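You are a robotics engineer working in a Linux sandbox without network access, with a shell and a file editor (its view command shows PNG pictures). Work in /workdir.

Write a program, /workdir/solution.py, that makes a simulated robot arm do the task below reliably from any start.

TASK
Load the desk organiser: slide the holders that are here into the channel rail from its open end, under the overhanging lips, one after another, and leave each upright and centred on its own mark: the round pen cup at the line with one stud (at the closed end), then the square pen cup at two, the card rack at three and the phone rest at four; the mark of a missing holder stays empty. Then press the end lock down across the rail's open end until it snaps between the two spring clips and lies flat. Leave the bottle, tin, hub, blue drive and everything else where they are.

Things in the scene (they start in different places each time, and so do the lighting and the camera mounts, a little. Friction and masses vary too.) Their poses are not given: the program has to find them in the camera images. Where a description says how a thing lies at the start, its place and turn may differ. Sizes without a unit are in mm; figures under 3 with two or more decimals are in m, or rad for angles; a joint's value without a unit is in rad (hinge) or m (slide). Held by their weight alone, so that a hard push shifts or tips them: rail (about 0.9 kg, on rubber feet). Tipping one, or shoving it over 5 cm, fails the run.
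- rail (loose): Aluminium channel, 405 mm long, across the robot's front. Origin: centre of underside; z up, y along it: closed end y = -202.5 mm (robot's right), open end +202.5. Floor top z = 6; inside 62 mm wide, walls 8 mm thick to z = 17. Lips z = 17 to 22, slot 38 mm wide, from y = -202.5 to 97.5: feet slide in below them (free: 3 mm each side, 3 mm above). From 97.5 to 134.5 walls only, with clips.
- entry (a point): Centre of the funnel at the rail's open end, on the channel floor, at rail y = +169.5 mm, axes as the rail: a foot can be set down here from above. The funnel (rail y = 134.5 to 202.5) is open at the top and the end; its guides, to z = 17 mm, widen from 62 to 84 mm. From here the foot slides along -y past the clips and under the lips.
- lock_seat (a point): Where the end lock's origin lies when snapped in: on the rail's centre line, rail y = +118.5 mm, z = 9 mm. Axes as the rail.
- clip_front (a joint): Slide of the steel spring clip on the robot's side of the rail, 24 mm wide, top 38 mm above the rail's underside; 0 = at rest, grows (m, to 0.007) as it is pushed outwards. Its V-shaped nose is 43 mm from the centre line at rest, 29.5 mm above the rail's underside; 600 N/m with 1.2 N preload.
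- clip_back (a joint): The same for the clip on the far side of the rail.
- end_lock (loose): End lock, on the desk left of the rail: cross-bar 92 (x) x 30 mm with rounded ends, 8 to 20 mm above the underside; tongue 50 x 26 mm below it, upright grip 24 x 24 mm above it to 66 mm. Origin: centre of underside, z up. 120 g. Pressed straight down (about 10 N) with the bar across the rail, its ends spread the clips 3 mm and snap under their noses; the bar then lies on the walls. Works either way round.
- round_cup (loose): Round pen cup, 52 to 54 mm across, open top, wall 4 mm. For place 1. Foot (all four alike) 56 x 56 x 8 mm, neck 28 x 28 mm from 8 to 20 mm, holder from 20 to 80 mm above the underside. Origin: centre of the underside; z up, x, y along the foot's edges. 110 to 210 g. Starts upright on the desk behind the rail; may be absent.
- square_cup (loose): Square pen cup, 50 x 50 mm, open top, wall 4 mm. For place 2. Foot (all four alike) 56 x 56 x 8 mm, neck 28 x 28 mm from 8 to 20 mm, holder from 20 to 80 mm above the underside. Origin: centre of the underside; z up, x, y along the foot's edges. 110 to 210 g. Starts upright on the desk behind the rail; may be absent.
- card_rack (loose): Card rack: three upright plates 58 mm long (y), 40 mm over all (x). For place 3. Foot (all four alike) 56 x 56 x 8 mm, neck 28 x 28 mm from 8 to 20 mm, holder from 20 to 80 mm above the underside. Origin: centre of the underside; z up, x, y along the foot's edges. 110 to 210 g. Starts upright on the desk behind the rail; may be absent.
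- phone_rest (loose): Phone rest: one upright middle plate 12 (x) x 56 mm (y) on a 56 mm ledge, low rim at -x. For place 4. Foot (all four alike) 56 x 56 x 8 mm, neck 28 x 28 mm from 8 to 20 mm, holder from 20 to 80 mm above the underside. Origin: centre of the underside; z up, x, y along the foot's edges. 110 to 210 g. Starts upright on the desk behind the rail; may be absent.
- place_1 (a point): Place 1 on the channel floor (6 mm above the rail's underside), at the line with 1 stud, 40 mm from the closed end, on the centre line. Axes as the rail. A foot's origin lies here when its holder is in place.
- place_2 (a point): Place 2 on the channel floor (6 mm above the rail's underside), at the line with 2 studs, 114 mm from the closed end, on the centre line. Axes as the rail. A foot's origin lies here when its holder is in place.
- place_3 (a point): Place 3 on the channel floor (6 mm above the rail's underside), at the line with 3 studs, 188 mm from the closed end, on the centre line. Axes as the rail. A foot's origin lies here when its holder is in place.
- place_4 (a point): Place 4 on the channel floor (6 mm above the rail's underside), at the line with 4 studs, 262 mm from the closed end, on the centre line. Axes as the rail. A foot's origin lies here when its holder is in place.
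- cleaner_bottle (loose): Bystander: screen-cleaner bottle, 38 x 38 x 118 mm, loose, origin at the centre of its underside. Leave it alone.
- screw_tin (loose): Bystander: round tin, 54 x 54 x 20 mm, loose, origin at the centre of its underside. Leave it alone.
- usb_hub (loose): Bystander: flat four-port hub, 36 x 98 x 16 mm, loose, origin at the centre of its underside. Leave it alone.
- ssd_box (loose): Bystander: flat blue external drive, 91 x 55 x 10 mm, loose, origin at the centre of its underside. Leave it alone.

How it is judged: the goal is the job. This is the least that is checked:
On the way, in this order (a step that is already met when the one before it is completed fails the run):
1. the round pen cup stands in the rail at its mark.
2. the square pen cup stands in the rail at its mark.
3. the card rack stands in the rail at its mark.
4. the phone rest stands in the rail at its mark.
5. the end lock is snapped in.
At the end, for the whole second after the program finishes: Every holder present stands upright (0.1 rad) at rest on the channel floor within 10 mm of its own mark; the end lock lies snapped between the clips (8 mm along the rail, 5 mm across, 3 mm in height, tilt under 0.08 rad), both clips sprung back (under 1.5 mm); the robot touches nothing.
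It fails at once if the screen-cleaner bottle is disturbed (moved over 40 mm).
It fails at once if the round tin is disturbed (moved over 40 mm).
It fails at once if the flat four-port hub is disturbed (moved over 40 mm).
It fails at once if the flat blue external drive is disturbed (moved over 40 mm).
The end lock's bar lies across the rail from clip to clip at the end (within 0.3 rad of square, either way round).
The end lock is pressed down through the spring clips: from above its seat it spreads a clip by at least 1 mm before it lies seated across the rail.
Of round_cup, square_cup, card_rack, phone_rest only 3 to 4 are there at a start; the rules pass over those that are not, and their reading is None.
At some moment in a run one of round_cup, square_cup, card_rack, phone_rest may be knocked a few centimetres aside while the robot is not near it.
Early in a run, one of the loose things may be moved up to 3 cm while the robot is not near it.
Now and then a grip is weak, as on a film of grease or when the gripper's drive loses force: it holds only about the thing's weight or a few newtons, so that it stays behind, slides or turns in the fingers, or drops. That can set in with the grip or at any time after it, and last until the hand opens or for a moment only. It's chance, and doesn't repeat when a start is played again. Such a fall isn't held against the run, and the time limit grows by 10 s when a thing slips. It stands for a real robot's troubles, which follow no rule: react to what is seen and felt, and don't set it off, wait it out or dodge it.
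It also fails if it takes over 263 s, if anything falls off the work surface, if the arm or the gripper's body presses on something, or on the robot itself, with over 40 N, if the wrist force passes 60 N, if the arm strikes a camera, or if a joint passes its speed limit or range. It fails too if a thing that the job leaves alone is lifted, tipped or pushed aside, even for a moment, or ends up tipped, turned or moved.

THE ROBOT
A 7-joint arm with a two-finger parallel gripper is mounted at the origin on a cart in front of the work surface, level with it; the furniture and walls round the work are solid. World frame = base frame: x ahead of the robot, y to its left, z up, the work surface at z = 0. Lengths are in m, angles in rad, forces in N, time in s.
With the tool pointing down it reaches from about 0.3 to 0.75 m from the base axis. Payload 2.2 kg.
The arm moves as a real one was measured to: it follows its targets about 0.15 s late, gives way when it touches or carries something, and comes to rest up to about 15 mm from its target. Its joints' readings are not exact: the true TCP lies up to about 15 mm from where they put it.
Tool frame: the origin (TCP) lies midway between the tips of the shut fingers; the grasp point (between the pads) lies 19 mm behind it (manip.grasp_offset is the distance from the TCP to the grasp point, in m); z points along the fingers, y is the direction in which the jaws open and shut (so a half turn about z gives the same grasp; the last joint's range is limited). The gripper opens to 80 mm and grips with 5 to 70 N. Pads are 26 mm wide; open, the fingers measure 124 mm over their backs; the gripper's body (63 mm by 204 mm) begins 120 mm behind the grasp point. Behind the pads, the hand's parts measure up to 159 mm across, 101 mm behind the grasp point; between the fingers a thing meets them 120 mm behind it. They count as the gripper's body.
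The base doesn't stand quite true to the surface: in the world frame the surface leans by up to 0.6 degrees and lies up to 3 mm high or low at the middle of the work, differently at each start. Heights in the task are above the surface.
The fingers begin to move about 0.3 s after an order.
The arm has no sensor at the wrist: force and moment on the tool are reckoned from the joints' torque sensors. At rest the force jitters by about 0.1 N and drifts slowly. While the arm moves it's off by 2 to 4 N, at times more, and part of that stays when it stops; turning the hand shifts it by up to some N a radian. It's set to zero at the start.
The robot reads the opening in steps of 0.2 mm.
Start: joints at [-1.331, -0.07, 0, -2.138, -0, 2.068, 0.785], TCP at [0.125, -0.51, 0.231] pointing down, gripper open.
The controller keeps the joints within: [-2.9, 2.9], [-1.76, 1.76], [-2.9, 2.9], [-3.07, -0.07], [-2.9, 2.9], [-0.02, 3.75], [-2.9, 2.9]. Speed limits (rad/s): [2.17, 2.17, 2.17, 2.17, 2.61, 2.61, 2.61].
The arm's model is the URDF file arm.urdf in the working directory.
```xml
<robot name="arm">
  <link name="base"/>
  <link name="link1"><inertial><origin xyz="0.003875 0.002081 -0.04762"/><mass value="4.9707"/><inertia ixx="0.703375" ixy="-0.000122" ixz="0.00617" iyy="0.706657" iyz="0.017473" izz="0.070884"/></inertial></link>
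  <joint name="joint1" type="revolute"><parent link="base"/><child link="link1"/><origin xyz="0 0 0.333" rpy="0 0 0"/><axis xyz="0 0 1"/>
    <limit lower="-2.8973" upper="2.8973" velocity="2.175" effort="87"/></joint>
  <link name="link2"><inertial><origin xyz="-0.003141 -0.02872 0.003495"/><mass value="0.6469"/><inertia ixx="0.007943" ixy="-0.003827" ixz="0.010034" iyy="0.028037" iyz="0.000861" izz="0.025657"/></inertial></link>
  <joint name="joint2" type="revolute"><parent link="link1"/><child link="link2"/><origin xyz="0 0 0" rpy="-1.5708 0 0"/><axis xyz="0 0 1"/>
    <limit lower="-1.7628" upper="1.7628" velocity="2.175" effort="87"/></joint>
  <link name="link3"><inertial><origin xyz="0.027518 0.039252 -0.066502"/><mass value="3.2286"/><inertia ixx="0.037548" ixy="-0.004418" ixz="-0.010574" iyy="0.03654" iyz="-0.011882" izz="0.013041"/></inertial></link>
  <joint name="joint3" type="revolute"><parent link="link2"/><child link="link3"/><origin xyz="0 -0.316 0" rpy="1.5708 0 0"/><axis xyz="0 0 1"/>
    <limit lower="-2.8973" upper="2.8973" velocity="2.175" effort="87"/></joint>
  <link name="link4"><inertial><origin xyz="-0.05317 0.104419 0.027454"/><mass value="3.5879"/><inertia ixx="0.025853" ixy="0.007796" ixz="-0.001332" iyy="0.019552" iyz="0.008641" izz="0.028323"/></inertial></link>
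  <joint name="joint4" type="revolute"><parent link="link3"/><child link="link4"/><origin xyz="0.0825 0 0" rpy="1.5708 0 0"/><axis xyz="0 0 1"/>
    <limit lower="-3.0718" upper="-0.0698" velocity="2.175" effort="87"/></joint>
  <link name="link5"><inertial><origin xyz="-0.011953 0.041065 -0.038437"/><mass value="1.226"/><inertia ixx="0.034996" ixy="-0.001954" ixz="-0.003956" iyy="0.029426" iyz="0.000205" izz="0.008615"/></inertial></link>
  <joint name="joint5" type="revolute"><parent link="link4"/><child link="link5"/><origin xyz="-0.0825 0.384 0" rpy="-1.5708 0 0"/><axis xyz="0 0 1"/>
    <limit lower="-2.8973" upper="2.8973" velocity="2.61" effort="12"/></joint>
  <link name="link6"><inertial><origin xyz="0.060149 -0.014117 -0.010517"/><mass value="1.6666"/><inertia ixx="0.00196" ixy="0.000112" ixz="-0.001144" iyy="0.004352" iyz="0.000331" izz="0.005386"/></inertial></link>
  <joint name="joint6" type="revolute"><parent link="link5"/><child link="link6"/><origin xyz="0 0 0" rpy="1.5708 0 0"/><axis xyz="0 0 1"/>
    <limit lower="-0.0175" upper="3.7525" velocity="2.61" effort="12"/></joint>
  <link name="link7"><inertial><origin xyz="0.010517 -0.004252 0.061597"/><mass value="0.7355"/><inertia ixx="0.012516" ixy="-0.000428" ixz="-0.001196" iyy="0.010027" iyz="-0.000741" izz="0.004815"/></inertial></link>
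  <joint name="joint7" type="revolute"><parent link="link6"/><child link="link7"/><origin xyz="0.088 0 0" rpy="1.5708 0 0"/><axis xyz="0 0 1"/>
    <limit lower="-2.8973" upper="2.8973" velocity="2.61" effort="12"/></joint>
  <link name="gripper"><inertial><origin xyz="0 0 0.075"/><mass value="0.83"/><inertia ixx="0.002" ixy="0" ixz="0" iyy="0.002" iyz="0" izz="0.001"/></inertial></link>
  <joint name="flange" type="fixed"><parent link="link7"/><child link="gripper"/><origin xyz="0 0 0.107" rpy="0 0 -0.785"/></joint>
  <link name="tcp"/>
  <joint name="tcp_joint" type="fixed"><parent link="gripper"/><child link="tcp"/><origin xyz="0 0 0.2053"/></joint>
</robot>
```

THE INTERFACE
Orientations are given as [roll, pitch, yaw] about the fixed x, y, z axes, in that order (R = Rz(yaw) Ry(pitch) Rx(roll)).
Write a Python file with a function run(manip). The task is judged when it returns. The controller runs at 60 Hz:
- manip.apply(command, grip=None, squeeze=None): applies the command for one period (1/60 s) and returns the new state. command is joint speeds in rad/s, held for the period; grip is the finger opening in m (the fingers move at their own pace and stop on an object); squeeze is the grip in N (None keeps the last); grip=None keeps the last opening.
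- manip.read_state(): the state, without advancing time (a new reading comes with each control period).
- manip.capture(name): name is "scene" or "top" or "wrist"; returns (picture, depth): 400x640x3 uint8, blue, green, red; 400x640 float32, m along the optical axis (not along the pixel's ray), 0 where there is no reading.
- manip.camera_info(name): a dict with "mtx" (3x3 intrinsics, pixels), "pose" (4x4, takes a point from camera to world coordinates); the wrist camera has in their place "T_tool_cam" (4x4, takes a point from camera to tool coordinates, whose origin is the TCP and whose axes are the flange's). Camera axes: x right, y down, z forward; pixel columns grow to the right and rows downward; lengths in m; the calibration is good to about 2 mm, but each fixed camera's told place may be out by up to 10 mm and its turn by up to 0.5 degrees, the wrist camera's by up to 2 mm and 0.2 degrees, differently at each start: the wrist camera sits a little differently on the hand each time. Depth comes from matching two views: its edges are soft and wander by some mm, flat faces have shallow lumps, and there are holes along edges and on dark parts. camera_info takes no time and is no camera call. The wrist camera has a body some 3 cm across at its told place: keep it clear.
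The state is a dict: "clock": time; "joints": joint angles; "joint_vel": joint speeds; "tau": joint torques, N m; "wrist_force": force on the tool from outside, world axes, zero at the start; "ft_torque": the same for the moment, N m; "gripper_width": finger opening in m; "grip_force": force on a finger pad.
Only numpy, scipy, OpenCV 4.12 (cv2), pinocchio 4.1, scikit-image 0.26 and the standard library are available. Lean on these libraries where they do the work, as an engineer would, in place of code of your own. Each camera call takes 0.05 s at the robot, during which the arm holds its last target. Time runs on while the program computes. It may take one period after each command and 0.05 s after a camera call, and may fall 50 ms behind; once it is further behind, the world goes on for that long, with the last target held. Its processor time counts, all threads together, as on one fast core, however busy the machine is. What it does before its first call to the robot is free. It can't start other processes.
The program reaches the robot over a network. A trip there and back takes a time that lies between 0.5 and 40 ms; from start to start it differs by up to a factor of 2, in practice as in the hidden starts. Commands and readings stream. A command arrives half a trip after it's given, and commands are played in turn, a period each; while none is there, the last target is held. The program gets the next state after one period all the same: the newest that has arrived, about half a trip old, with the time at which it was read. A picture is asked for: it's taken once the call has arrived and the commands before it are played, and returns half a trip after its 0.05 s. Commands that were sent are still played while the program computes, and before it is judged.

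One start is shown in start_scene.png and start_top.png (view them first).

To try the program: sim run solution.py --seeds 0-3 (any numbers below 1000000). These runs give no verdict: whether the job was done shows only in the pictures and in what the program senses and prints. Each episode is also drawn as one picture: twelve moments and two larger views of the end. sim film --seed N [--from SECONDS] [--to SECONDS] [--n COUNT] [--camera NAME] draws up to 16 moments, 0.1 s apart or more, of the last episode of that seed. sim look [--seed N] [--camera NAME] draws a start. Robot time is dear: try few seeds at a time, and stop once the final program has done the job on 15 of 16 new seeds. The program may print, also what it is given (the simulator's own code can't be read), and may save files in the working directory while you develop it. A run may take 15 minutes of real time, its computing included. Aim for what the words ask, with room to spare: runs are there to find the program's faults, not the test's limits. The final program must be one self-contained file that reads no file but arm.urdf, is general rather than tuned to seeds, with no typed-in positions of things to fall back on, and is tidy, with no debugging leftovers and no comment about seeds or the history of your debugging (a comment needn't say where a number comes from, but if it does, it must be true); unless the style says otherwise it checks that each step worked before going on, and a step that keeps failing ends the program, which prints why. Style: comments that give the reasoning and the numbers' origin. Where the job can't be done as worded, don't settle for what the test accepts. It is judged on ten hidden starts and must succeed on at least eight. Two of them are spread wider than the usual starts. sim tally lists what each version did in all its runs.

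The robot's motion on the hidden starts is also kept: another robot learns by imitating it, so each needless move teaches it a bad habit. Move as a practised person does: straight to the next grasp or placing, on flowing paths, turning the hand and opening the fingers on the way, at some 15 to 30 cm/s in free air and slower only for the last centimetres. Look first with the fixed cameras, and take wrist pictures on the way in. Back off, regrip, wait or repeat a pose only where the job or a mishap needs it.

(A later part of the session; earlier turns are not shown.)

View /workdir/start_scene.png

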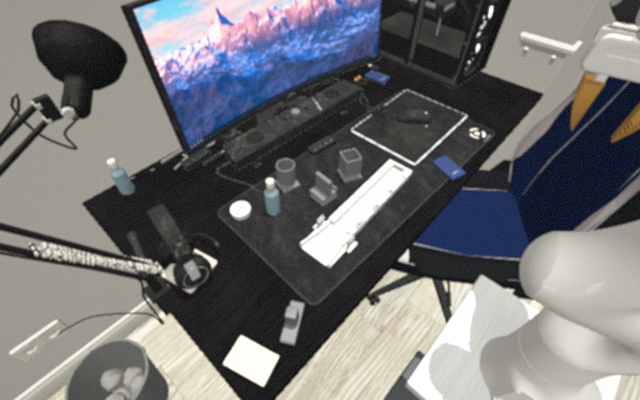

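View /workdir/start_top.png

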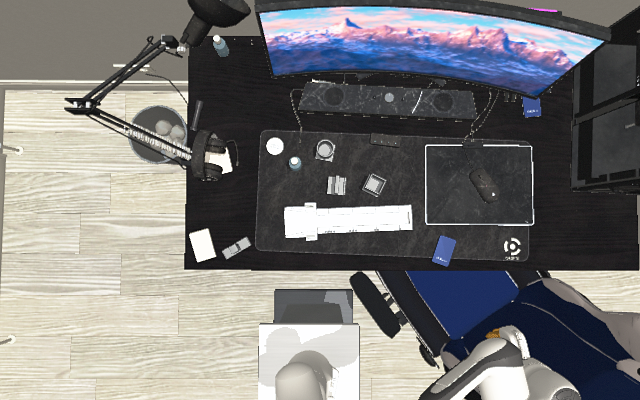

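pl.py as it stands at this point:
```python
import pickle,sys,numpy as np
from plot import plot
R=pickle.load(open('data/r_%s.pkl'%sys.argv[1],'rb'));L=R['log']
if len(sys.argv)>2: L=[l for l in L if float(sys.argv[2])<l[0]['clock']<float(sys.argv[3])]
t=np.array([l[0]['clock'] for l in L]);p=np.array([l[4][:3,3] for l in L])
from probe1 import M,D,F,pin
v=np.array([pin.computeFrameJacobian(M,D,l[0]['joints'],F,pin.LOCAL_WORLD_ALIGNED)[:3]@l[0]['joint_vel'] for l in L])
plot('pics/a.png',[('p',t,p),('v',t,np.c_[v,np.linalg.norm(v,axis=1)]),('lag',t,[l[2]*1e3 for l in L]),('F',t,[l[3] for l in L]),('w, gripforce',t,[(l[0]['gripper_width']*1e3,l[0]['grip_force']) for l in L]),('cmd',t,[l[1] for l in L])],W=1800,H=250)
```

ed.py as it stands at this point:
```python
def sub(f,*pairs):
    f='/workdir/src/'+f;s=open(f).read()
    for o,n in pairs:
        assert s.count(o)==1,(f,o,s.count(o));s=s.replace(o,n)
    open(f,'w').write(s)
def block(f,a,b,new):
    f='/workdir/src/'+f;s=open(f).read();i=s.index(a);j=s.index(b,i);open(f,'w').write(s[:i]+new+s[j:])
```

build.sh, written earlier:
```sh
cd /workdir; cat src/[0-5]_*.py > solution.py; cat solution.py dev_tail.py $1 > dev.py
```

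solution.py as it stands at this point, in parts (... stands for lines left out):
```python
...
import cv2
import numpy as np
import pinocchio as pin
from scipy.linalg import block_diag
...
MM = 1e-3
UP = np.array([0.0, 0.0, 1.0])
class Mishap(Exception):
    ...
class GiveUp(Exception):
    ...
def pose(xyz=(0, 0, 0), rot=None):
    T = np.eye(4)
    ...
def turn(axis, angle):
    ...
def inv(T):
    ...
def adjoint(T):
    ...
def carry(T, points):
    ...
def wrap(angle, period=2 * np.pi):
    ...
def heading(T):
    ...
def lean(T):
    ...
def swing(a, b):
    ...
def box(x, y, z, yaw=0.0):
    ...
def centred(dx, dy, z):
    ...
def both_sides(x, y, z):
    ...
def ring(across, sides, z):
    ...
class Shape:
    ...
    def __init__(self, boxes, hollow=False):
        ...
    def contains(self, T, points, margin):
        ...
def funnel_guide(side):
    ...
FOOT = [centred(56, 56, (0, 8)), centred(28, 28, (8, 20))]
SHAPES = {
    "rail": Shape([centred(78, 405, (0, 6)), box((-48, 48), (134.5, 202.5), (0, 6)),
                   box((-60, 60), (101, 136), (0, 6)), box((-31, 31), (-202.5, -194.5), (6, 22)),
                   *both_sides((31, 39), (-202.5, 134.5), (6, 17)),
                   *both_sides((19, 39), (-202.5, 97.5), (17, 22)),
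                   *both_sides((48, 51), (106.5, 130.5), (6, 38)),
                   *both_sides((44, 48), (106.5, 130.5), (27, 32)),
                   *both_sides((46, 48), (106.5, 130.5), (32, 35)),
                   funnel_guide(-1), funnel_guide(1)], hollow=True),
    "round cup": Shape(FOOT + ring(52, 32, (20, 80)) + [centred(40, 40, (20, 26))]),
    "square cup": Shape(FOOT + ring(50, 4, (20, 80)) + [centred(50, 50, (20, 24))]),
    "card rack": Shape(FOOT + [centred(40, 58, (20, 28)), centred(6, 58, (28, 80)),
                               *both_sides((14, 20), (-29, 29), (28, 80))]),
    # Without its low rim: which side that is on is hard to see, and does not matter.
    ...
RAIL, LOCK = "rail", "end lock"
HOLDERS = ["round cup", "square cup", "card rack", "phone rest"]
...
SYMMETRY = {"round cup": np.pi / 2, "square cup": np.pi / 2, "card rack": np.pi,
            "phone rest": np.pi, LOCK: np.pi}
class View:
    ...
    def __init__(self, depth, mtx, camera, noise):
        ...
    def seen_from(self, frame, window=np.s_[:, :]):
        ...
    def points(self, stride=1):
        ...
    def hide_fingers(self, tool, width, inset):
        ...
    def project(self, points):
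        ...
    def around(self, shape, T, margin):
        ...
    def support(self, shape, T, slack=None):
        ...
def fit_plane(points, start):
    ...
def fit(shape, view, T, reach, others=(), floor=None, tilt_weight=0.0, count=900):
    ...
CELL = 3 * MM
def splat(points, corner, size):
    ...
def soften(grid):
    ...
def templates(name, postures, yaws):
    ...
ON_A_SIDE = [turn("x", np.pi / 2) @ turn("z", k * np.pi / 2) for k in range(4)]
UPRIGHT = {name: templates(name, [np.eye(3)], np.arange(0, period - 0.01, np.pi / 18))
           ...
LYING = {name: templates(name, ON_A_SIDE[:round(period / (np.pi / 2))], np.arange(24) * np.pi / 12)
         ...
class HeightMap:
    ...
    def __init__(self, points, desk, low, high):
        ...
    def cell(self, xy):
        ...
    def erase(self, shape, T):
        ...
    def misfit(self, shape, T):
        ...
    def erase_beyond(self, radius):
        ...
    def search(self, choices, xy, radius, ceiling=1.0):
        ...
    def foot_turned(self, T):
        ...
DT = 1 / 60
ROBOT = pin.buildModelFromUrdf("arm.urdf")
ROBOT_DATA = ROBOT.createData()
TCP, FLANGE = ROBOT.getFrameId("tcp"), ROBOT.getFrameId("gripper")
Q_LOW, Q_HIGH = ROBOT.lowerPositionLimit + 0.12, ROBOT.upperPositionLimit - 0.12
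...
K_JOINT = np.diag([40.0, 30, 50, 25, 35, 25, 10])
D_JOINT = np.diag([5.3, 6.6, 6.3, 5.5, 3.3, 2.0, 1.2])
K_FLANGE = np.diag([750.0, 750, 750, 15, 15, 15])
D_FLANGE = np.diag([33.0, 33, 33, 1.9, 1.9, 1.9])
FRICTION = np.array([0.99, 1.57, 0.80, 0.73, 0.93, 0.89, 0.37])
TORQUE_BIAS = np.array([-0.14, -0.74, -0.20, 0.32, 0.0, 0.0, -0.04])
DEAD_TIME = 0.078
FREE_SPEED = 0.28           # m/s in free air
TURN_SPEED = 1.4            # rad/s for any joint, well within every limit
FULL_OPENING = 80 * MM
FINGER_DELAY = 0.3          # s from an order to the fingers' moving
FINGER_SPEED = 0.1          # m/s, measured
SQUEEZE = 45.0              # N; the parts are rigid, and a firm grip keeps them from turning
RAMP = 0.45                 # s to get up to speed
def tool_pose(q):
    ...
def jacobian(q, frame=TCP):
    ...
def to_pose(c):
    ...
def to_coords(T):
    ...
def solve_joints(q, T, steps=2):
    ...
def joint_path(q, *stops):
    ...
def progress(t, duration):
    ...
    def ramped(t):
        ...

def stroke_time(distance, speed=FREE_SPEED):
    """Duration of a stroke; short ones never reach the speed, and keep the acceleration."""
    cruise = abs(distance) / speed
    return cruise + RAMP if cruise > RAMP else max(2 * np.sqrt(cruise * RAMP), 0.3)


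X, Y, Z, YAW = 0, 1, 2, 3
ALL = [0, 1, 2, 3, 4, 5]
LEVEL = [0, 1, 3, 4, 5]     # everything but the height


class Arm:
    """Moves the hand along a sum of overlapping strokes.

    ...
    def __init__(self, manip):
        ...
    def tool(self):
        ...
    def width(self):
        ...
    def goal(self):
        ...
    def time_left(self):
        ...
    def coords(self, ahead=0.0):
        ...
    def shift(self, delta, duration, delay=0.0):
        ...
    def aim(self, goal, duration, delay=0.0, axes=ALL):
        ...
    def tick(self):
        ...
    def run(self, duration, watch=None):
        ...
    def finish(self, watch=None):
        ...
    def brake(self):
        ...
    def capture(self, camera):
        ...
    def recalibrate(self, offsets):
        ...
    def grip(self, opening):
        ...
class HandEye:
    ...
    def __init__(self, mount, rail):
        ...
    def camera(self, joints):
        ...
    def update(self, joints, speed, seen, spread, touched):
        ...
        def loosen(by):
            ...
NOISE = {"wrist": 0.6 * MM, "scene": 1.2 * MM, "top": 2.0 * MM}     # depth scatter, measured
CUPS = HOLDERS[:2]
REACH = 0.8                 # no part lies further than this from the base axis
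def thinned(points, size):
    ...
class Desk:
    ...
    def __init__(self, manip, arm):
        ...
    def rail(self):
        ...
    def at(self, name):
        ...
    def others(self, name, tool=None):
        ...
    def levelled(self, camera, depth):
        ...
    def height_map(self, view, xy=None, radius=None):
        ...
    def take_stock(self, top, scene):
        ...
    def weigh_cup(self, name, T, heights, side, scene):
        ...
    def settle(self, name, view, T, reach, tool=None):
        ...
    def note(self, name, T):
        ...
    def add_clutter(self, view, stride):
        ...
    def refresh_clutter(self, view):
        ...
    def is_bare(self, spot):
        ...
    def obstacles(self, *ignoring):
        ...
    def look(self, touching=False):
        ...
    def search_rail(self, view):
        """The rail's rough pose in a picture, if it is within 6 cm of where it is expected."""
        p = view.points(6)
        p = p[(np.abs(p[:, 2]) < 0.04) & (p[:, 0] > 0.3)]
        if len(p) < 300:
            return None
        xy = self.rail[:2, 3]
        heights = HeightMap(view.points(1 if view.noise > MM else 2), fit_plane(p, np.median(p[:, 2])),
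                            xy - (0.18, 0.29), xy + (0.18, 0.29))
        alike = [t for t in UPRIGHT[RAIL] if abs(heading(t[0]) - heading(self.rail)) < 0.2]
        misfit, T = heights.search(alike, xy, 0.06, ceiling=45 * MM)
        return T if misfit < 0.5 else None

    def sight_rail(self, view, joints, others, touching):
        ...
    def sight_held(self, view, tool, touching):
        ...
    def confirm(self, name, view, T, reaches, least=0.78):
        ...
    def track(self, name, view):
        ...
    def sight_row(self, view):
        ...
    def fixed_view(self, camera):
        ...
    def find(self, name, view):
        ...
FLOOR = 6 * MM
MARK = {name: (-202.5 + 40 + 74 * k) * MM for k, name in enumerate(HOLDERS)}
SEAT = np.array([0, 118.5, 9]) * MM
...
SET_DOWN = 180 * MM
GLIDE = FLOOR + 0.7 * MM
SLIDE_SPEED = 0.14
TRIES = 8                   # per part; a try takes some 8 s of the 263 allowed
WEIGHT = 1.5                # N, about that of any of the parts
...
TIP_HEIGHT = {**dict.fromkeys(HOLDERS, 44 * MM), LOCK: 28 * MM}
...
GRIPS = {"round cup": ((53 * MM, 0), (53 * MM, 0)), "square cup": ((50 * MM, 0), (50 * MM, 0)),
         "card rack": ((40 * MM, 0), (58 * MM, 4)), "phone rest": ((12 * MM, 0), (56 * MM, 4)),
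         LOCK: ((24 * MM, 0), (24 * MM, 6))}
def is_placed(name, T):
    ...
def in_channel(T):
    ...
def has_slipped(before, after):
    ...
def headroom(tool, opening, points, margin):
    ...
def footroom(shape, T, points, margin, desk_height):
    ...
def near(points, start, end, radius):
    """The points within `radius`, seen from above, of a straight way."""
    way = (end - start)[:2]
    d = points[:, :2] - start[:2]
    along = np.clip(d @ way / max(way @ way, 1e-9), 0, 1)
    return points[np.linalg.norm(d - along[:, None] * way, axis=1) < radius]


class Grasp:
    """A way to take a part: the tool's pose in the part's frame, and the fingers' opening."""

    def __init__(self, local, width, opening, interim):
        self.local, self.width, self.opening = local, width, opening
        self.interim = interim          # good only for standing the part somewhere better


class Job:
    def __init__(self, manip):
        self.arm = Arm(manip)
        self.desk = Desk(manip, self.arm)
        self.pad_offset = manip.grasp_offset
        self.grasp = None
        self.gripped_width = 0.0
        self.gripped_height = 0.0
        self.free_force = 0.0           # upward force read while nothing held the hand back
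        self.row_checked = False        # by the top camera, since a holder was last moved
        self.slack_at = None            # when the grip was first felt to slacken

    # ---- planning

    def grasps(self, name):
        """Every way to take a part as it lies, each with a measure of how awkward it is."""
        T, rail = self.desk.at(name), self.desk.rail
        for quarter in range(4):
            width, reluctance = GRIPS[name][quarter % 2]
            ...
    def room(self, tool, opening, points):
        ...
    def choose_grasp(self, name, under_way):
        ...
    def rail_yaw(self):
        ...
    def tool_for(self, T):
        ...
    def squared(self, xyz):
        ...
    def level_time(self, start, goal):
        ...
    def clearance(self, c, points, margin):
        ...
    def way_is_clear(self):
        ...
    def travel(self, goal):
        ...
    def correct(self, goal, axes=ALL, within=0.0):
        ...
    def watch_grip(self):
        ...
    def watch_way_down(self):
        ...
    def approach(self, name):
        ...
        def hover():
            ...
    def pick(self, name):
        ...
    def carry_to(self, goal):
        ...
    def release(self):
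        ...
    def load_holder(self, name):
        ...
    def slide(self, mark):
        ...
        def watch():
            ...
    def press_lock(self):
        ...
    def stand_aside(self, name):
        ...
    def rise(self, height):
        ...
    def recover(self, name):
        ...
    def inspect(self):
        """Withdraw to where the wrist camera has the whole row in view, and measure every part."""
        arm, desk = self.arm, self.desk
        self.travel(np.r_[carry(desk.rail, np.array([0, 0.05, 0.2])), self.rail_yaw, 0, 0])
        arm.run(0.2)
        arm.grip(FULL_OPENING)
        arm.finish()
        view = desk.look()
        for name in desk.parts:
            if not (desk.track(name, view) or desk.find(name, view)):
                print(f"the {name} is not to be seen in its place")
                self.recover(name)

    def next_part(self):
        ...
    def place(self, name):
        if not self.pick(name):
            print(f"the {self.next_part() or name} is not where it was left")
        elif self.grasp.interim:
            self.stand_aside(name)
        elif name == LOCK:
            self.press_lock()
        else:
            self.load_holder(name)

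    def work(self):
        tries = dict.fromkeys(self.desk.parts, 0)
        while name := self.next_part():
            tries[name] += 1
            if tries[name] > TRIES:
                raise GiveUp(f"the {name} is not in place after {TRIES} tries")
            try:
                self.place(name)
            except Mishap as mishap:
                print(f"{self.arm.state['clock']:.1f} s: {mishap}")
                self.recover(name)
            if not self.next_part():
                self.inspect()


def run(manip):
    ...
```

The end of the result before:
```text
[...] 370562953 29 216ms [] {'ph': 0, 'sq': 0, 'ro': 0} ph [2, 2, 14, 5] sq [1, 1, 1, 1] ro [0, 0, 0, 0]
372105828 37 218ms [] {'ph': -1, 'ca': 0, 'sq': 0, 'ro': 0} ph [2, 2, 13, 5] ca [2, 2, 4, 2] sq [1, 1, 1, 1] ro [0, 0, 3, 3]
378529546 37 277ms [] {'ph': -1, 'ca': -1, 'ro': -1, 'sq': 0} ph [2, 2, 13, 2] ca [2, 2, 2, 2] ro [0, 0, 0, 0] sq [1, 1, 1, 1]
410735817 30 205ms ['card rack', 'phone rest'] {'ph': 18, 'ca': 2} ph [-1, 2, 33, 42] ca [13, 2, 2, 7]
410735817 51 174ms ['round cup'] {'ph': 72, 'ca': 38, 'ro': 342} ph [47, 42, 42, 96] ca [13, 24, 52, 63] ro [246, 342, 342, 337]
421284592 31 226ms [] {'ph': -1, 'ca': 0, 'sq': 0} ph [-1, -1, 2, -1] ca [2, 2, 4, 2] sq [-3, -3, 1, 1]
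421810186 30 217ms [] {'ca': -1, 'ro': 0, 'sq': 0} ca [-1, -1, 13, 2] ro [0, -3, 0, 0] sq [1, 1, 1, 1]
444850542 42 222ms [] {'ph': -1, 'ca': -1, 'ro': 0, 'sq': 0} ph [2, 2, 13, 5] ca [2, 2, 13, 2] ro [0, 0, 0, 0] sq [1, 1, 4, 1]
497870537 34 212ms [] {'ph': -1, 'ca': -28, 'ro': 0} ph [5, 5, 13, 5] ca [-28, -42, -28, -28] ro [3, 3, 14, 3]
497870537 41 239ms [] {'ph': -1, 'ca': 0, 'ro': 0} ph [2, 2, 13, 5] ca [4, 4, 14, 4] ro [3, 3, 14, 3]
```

```bash
cd /workdir && grep -n -A8 " row " data/r_320576797.txt | cut -c1-200 | head -40; sim run dev.py --seeds 34
```

```text
79:34.78   row [] {'ph': 59, 'ca': -15, 'sq': -89, 'ro': -163}  4ms
80-36.15 PICKED end lock w 21.9
81-36.15   travel [(0.0, np.float64(0.64), [0.0, 0.0, 64.0]), (0.35, np.float64(1.46), [-95.0, -203.0, 0.0]), (np.float64(1.68), np.float64(0.36), [0.0, 0.0, -20.0])] 4ms
82-36.54  look#38 rail [433.  -64.   -0.1  -0.6   0.1  -3.2] part [ 84.2 328.   16.5   0.6  -0.2  94.2] hand [   0.1    0.3   28.  -179.9    0.    90. ] rail:387/1.00 end :552/0.92 23ms
83-37.92  look#39 rail [433.1 -64.1  -0.1  -0.6   0.1  -3.2] part [  0.6 122.1  58.7  -0.1   0.1   1.5] hand [ -0.1   0.2  27.9 180.   -0.   90. ] rail:316/0.99 end :566/0.94 25ms
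84-38.29  look#40 rail [433.  -64.2  -0.1  -0.6   0.1  -3.2] part [ -0.4 118.8  38.2   0.   -0.   -0. ] hand [ -0.1   0.2  28.  180.   -0.1  90. ] rail:292/0.98 end :561/0.91 28ms
85-39.38  look#41 rail [433.  -64.5  -0.1  -0.6   0.1  -3.2] part [ -0.  119.6   8.8   0.4  -0.    0.3] hand [   0.2    0.2   27.7 -179.7   -0.    89.8] rail:264/0.99 end :586/0.94 24ms
86-40.00 RELEASED  {'phone rest': array([  -0.4,   59.2,    5.9,   -0. ,   -0.2, -179.6]), 'end lock': array([  0.1, 119.6,   9. ,   0.4,  -0. ,   0.3]), 'card rack': array([  0. , -15. ,   5.9,   0.1
87-40.00   travel [(0.0, np.float64(1.03), [0.0, 0.0, 164.0]), (0.3, np.float64(0.66), [-3.0, -67.0, 0.0]), (np.float64(0.56), np.float64(0.39), [0.0, 0.0, 0.0])] 4ms
seed 34: ran (39.76 s, 1.19 s of it while the program computed)
  peaks (forces smoothed over 0.04 s; joint_speed as a share of its limit): {'wrist_N': 11.27, 'joint_speed': 0.63}
  printed:
    5.7 s: the round cup slid in the fingers as it was lifted
    done: the holders stand on their marks and the end lock is in
    final {'end ': array([ 0. , -0.8,  9.2, -0.3,  0.3, -0.7]), 'phon': array([-0.1, -1.8,  6.3, -0.4,  0.1, -0.5]), 'card': array([ 0.1, -0.3,  6.4, -0.3,  0.1, -0.2]), 'roun': array([-0.1,  0.4,  6.4,  0.1,  0.3,  0. ])}
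    offs [ 3.6 18.1  4.9 -6.3 14.5 11.2 12.5] tag 780516849
seed 34 drawn, picture: /workdir/pics/film_90_34.png
1 run
```

```bash
cd /workdir && sed -n '88,110p' data/r_320576797.txt | cut -c1-200; grep -n -B6 -A8 " row " data/r_780516849.txt | cut -c1-160; python3 pl.py 780516849
```

View /workdir/pics/a.png

```text
41.17  look#42 rail [432.8 -64.5  -0.1  -0.6   0.1  -3.2] rail:380/0.98 16ms
41.17   track phone rest True [   0.    58.5    6.3    0.2   -0.2 -179.6] phon:291/0.99 6ms
41.17   track end lock True [ -0.  118.1   9.2   0.3   0.1   0.1] end :426/0.95 5ms
41.17   track card rack True [  0.9 -15.8   6.3   0.2  -0.6   0.5] card:238/0.92 7ms
41.17   track square cup True [  -0.2 -110.3    6.2    0.2   -0.1    1.1] squa:460/0.98 6ms
41.23   track round cup True [  -0.1 -166.5    6.4   -0.3   -0.5   89.3] roun:342/0.96 12ms
41.23   grasp square cup yaw 88 open 76 interim 0 lean 0.01 2ms
41.23   travel [(0.0, np.float64(1.03), [-10.0, -162.0, 0.0]), (np.float64(0.28), np.float64(0.75), [0.0, 0.0, -87.0])] 3ms
41.65  look#43 rail [432.7 -64.6  -0.   -0.6   0.1  -3.2] rail:378/0.99 21ms
41.67   track square cup True [   0.2 -110.7    6.     0.4   -0.2    0.8] squa:476/0.97 7ms
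41.68   grasp square cup yaw 88 open 76 interim 0 lean 0.00 4ms
42.02  look#44 rail [432.6 -64.7  -0.1  -0.6   0.1  -3.2] rail:163/0.98 19ms
42.04   track square cup True [  -1.  -110.3    5.7    0.3    0.1    0.6] squa:519/0.97 7ms
42.06   grasp square cup yaw 87 open 76 interim 0 lean 0.01 4ms
43.42 PICKED square cup w 47.9
43.70  look#45 rail [432.6 -64.7  -0.1  -0.6   0.1  -3.2] part [  -0.8 -108.6    5.9    0.2    0.2    0.8] hand [ -0.2   0.3  43.7 179.9  -0.   89.7] rail:89/1.00 squa:543/0.95 25ms
44.42  look#46 rail [432.6 -64.7  -0.1  -0.6   0.1  -3.2] rail:79/0.98 15ms
44.42 RELEASED squa:567/0.93 {'phone rest': array([   0. ,   58.5,    6.3,    0.2,   -0.2, -179.6]), 'end lock': array([ -0. , 118.1,   9.2,   0.3,   0.1,   0.1]), 'card rack': array([  0.9, -15.8,   
44.42   travel [(0.0, np.float64(0.98), [0.0, 0.0, 148.0]), (0.35, np.float64(0.95), [8.0, 140.0, 0.0]), (np.float64(0.73), np.float64(0.57), [0.0, 0.0, 0.0])] 4ms
45.87  look#47 rail [432.7 -64.7  -0.   -0.6   0.1  -3.2] rail:374/0.99 13ms
45.87   track phone rest True [   0.1   59.     6.2    0.3    0.  -179.9] phon:284/0.98 8ms
45.87   track end lock True [  0.1 118.5   9.2  -0.8   0.1  -0.1] end :447/0.99 3ms
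45.87   track card rack True [  0.3 -15.7   6.2  -0.2  -0.2  -0.7] card:247/0.94 7ms
11-5.25 PICKED round cup w 51.2
12-5.25   travel [(0.0, np.float64(0.49), [0.0, 0.0, 37.0]), (0.35, np.float64(1.11), [-139.0, -10.0, 0.0]), (np.float64(1.3), 0.3, [0.0, 0.0, -5.0])] 4ms
13-5.65  look#5 rail [491.4 -85.9   7.6   0.2  -0.4  -5.5] part [137.7 204.    0.5  -0.3  -0.9  30.7] hand [ -1.4  -0.5  63.9 179.8   0.8   5. ] rail:260/0.99 r
14-6.53  look#6 rail [491.  -86.2   8.2   0.2  -0.4  -5.6] rail:163/0.99 18ms
15-6.53   track round cup False [135.2 203.4  18.8  -0.3  -0.8  31.3] roun:284/0.56 7ms
16-7.33  look#7 rail [490.9 -87.    6.7   0.2  -0.4  -5.6] rail:639/0.98 19ms
17:7.33   row [] {}  2ms
18-7.51   find round cup 473 [136.7 203.6   0.1  -0.1  -0.3  15. ] roun:304/0.45 roun:473/0.86 roun:197/0.29 roun:159/0.35 roun:168/0.20 roun:209/0.30 175ms
19-7.51   grasp round cup yaw 99 open 79 interim 0 lean 0.01 3ms
20-7.51   travel [(0.0, np.float64(1.3), [-0.0, -0.0, 0.0]), (np.float64(0.52), np.float64(0.78), [0.0, 0.0, -45.0])] 3ms
21-8.09  look#8 rail [491.3 -87.    6.5   0.2  -0.4  -5.5] rail:449/0.98 24ms
22-8.11   track round cup True [136.5 204.1   0.   -0.4  -0.3 110.2] roun:487/0.87 18ms
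23-8.12   grasp round cup yaw 105 open 79 interim 0 lean 0.02 4ms
24-8.59  look#9 rail [490.4 -86.9   5.1   0.3  -0.3  -5.6] rail:352/1.00 22ms
25-8.61   track round cup True [136.4 205.   -1.4   0.5  -0.   21.1] roun:485/0.86 19ms
--
74-31.15  look#33 rail [485.1 -83.9  -4.6   0.1   0.4  -5.2] rail:358/0.99 20ms
75-31.17   track end lock True [-36.3 345.9  -3.   -0.3  -0.   60.9] end :476/0.95 15ms
76-31.18   grasp end lock yaw 146 open 50 interim 0 lean 0.00 4ms
77-31.65  look#34 rail [485.1 -83.9  -4.6   0.1   0.4  -5.2] rail:114/0.81 rail:113/0.85 52ms
78-31.67   track end lock True [-34.6 346.1  -3.3   0.3  -0.1  61.1] end :736/0.87 14ms
79-31.68   grasp end lock yaw 146 open 50 interim 0 lean 0.01 3ms
80:31.85   row [] {'ph': 59, 'ca': -15, 'ro': -162}  12ms
81-33.22 PICKED end lock w 21.9
82-33.22   travel [(0.0, np.float64(0.63), [0.0, 0.0, 61.0]), (0.35, np.float64(1.27), [14.0, -230.0, 0.0]), (np.float64(1.51), np.float64(0.36), [0.0, 0.0, -21
83-33.62  look#36 rail [484.3 -82.5  -5.    0.1   0.4  -5.1] part [-33.1 345.3  18.    0.5  -0.2  61.2] hand [  -0.6   -0.1   28.1 -179.7   -0.    89.8] rail:34
84-34.82  look#37 rail [484.4 -82.5  -5.    0.1   0.4  -5.1] part [ -0.8 122.7  58.2   0.2   0.1   0.8] hand [  -0.6    0.3   28.2 -179.6    0.1   90. ] rail:31
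85-35.19  look#38 rail [484.4 -82.4  -5.1   0.1   0.4  -5.1] part [ -1.5 118.2  37.9  -0.1   0.   -0.1] hand [  -0.7   -0.2   28.2 -179.6   -0.    90.1] rail:29
86-36.27  look#39 rail [484.3 -82.7  -5.1   0.1   0.4  -5.1] part [ -0.6 119.4   8.7   0.6   0.2   0.1] hand [  -0.3   -0.2   25.9 -179.1   -0.1   90. ] rail:26
87-36.89 RELEASED  {'end lock': array([ -0.3, 119.5,   9.6,   0.6,   0.1,   0.1]), 'phone rest': array([-0.3, 59. ,  5.7,  0.2,  0.2,  0.1]), 'card rack': array
88-36.89   travel [(0.0, np.float64(1.03), [0.0, 0.0, 163.0]), (0.3, np.float64(0.67), [-5.0, -70.0, 0.0]), (np.float64(0.57), np.float64(0.4), [0.0, 0.0, 0.0])
```

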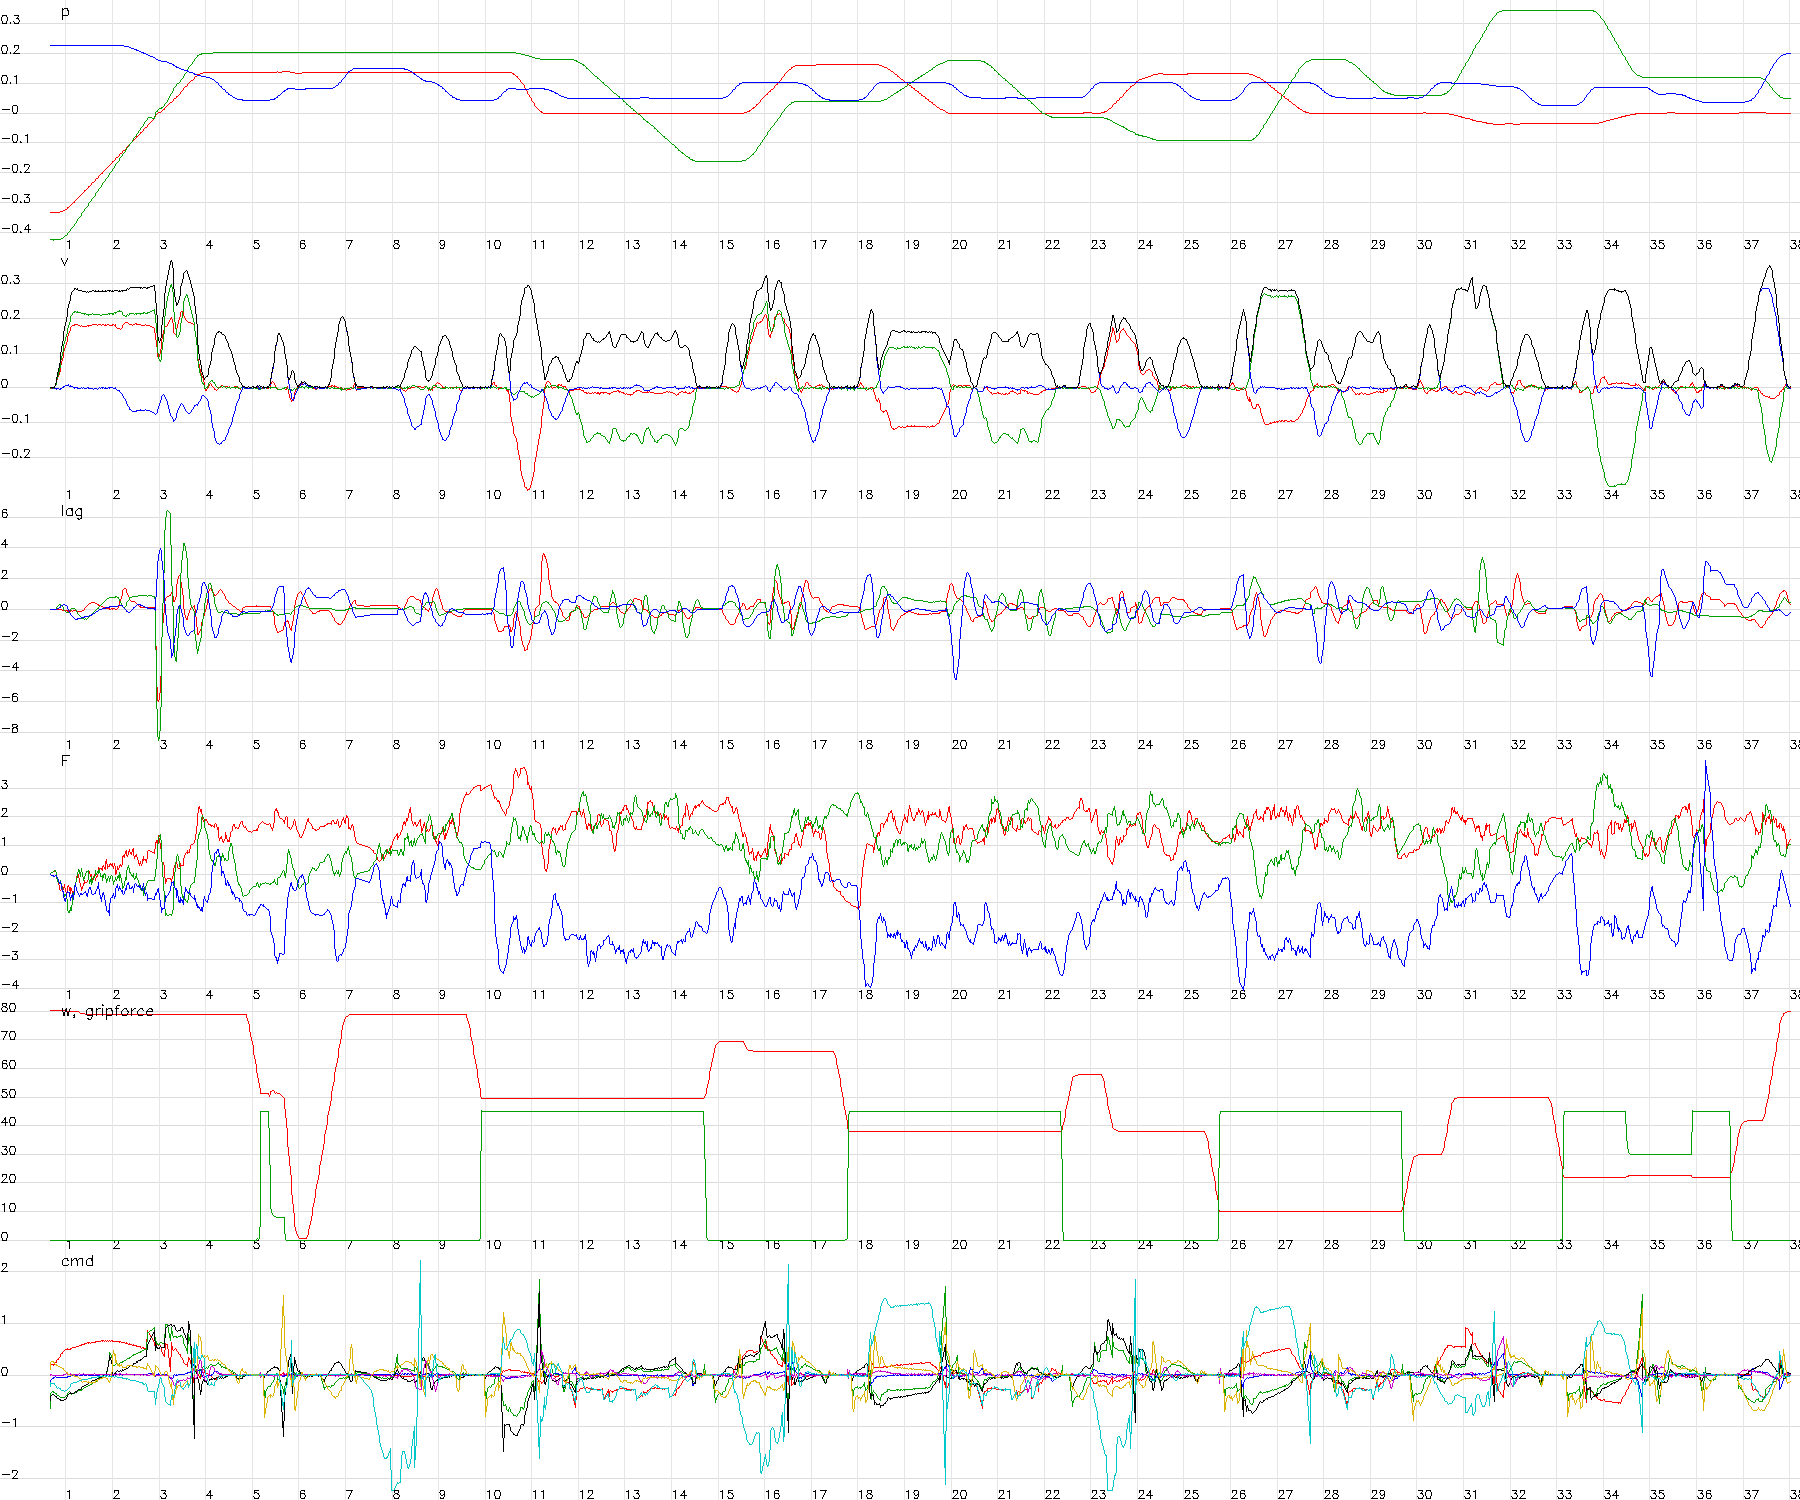

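```bash
cd /workdir && python3 - <<'E'
from ed import *
sub('4_desk.py',("heading(self.rail)) < 0.2]","heading(self.rail)) < 0.12]"))
sub('3_arm.py',("X, Y, Z, YAW = 0, 1, 2, 3\n","Z, YAW = 2, 3               # places in the hand coordinates\n"))
sub('5_job.py',("""            print(f"the {self.next_part() or name} is not where it was left")""","""            self.report(f"the {self.next_part() or name} is not where it was thought to be")"""),
("""                print(f"the {name} is not to be seen in its place")""","""                self.report(f"the {name} is not to be seen in its place")"""),
("""                print(f"{self.arm.state['clock']:.1f} s: {mishap}")""","""                self.report(mishap)"""),
("""    # ---- planning
""","""    def report(self, trouble):
        print(f"{self.arm.state['clock']:.1f} s: {trouble}")

    # ---- planning
"""))
E
sh build.sh; python3 - <<'E'
import ast,re,collections
s=open('/workdir/solution.py').read();t=ast.parse(s)
names=collections.Counter(re.findall(r'[A-Za-z_]\w*',s))
defs=set()
for n in ast.walk(t):
    if isinstance(n,(ast.FunctionDef,ast.ClassDef)): defs.add(n.name)
    if isinstance(n,ast.Name) and isinstance(n.ctx,ast.Store): defs.add(n.id)
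    if isinstance(n,ast.Attribute) and isinstance(n.ctx,ast.Store): defs.add(n.attr)
    if isinstance(n,ast.arg): defs.add(n.arg)
print([d for d in defs if names[d]<2])
for f in ast.walk(t):
    if isinstance(f,ast.FunctionDef):
        st={n.id for n in ast.walk(f) if isinstance(n,ast.Name) and isinstance(n.ctx,ast.Store)}|{a.arg for a in f.args.args}
        ld={n.id for n in ast.walk(f) if isinstance(n,ast.Name) and isinstance(n.ctx,ast.Load)}
        if st-ld-{'_'}: print(f.name,st-ld)
print(max(map(len,s.split('\n'))),sum(len(l)>110 for l in s.split('\n')),len(s.split('\n')))
for i,l in enumerate(s.split('\n')):
    if len(l)>110: print(i+1,l)
E
grep -n "settle(\|\bX\b\|\bY\b\|seed\|debug" solution.py
```

```text
[]
room {'self'}
115 7 1630
286         step = np.linalg.solve(H + damping + np.diag(prior), J.T @ (weight[who] * gap[who, axis]) - prior * tilted)
388             misfit = (expected - 2 * common + found + 0.1 * (whole - expected)) / (0.9 * expected + 0.1 * whole)
639         return depth, *(before[key] + share * (after[key] - before[key]) for key in ("joints", "gripper_width"))
960         heights = HeightMap(view.points(1 if view.noise > MM else 2), self.rail, (-0.048, -0.25), (0.048, 0.25))
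973             totals.append(before + gain - np.interp(np.abs(ys - T[1, 3]) / MM, (6, 12, 55, 58), (0, 0.1, 0.2, 9)))
1220             room = min(room, footroom(SHAPES[desk.held], tool @ desk.in_hand, points, margin, desk.rail[2, 3]))
1277         duration = max(stroke_time(np.linalg.norm(delta[:3]), 0.2), stroke_time(np.linalg.norm(delta[3:]), 0.8),
787:                self.settle(name, scene, T, 10 * MM)
808:    def settle(self, name, view, T, reach, tool=None):
1434:        desk.settle(name, view, desk.at(name), 6 * MM)
```

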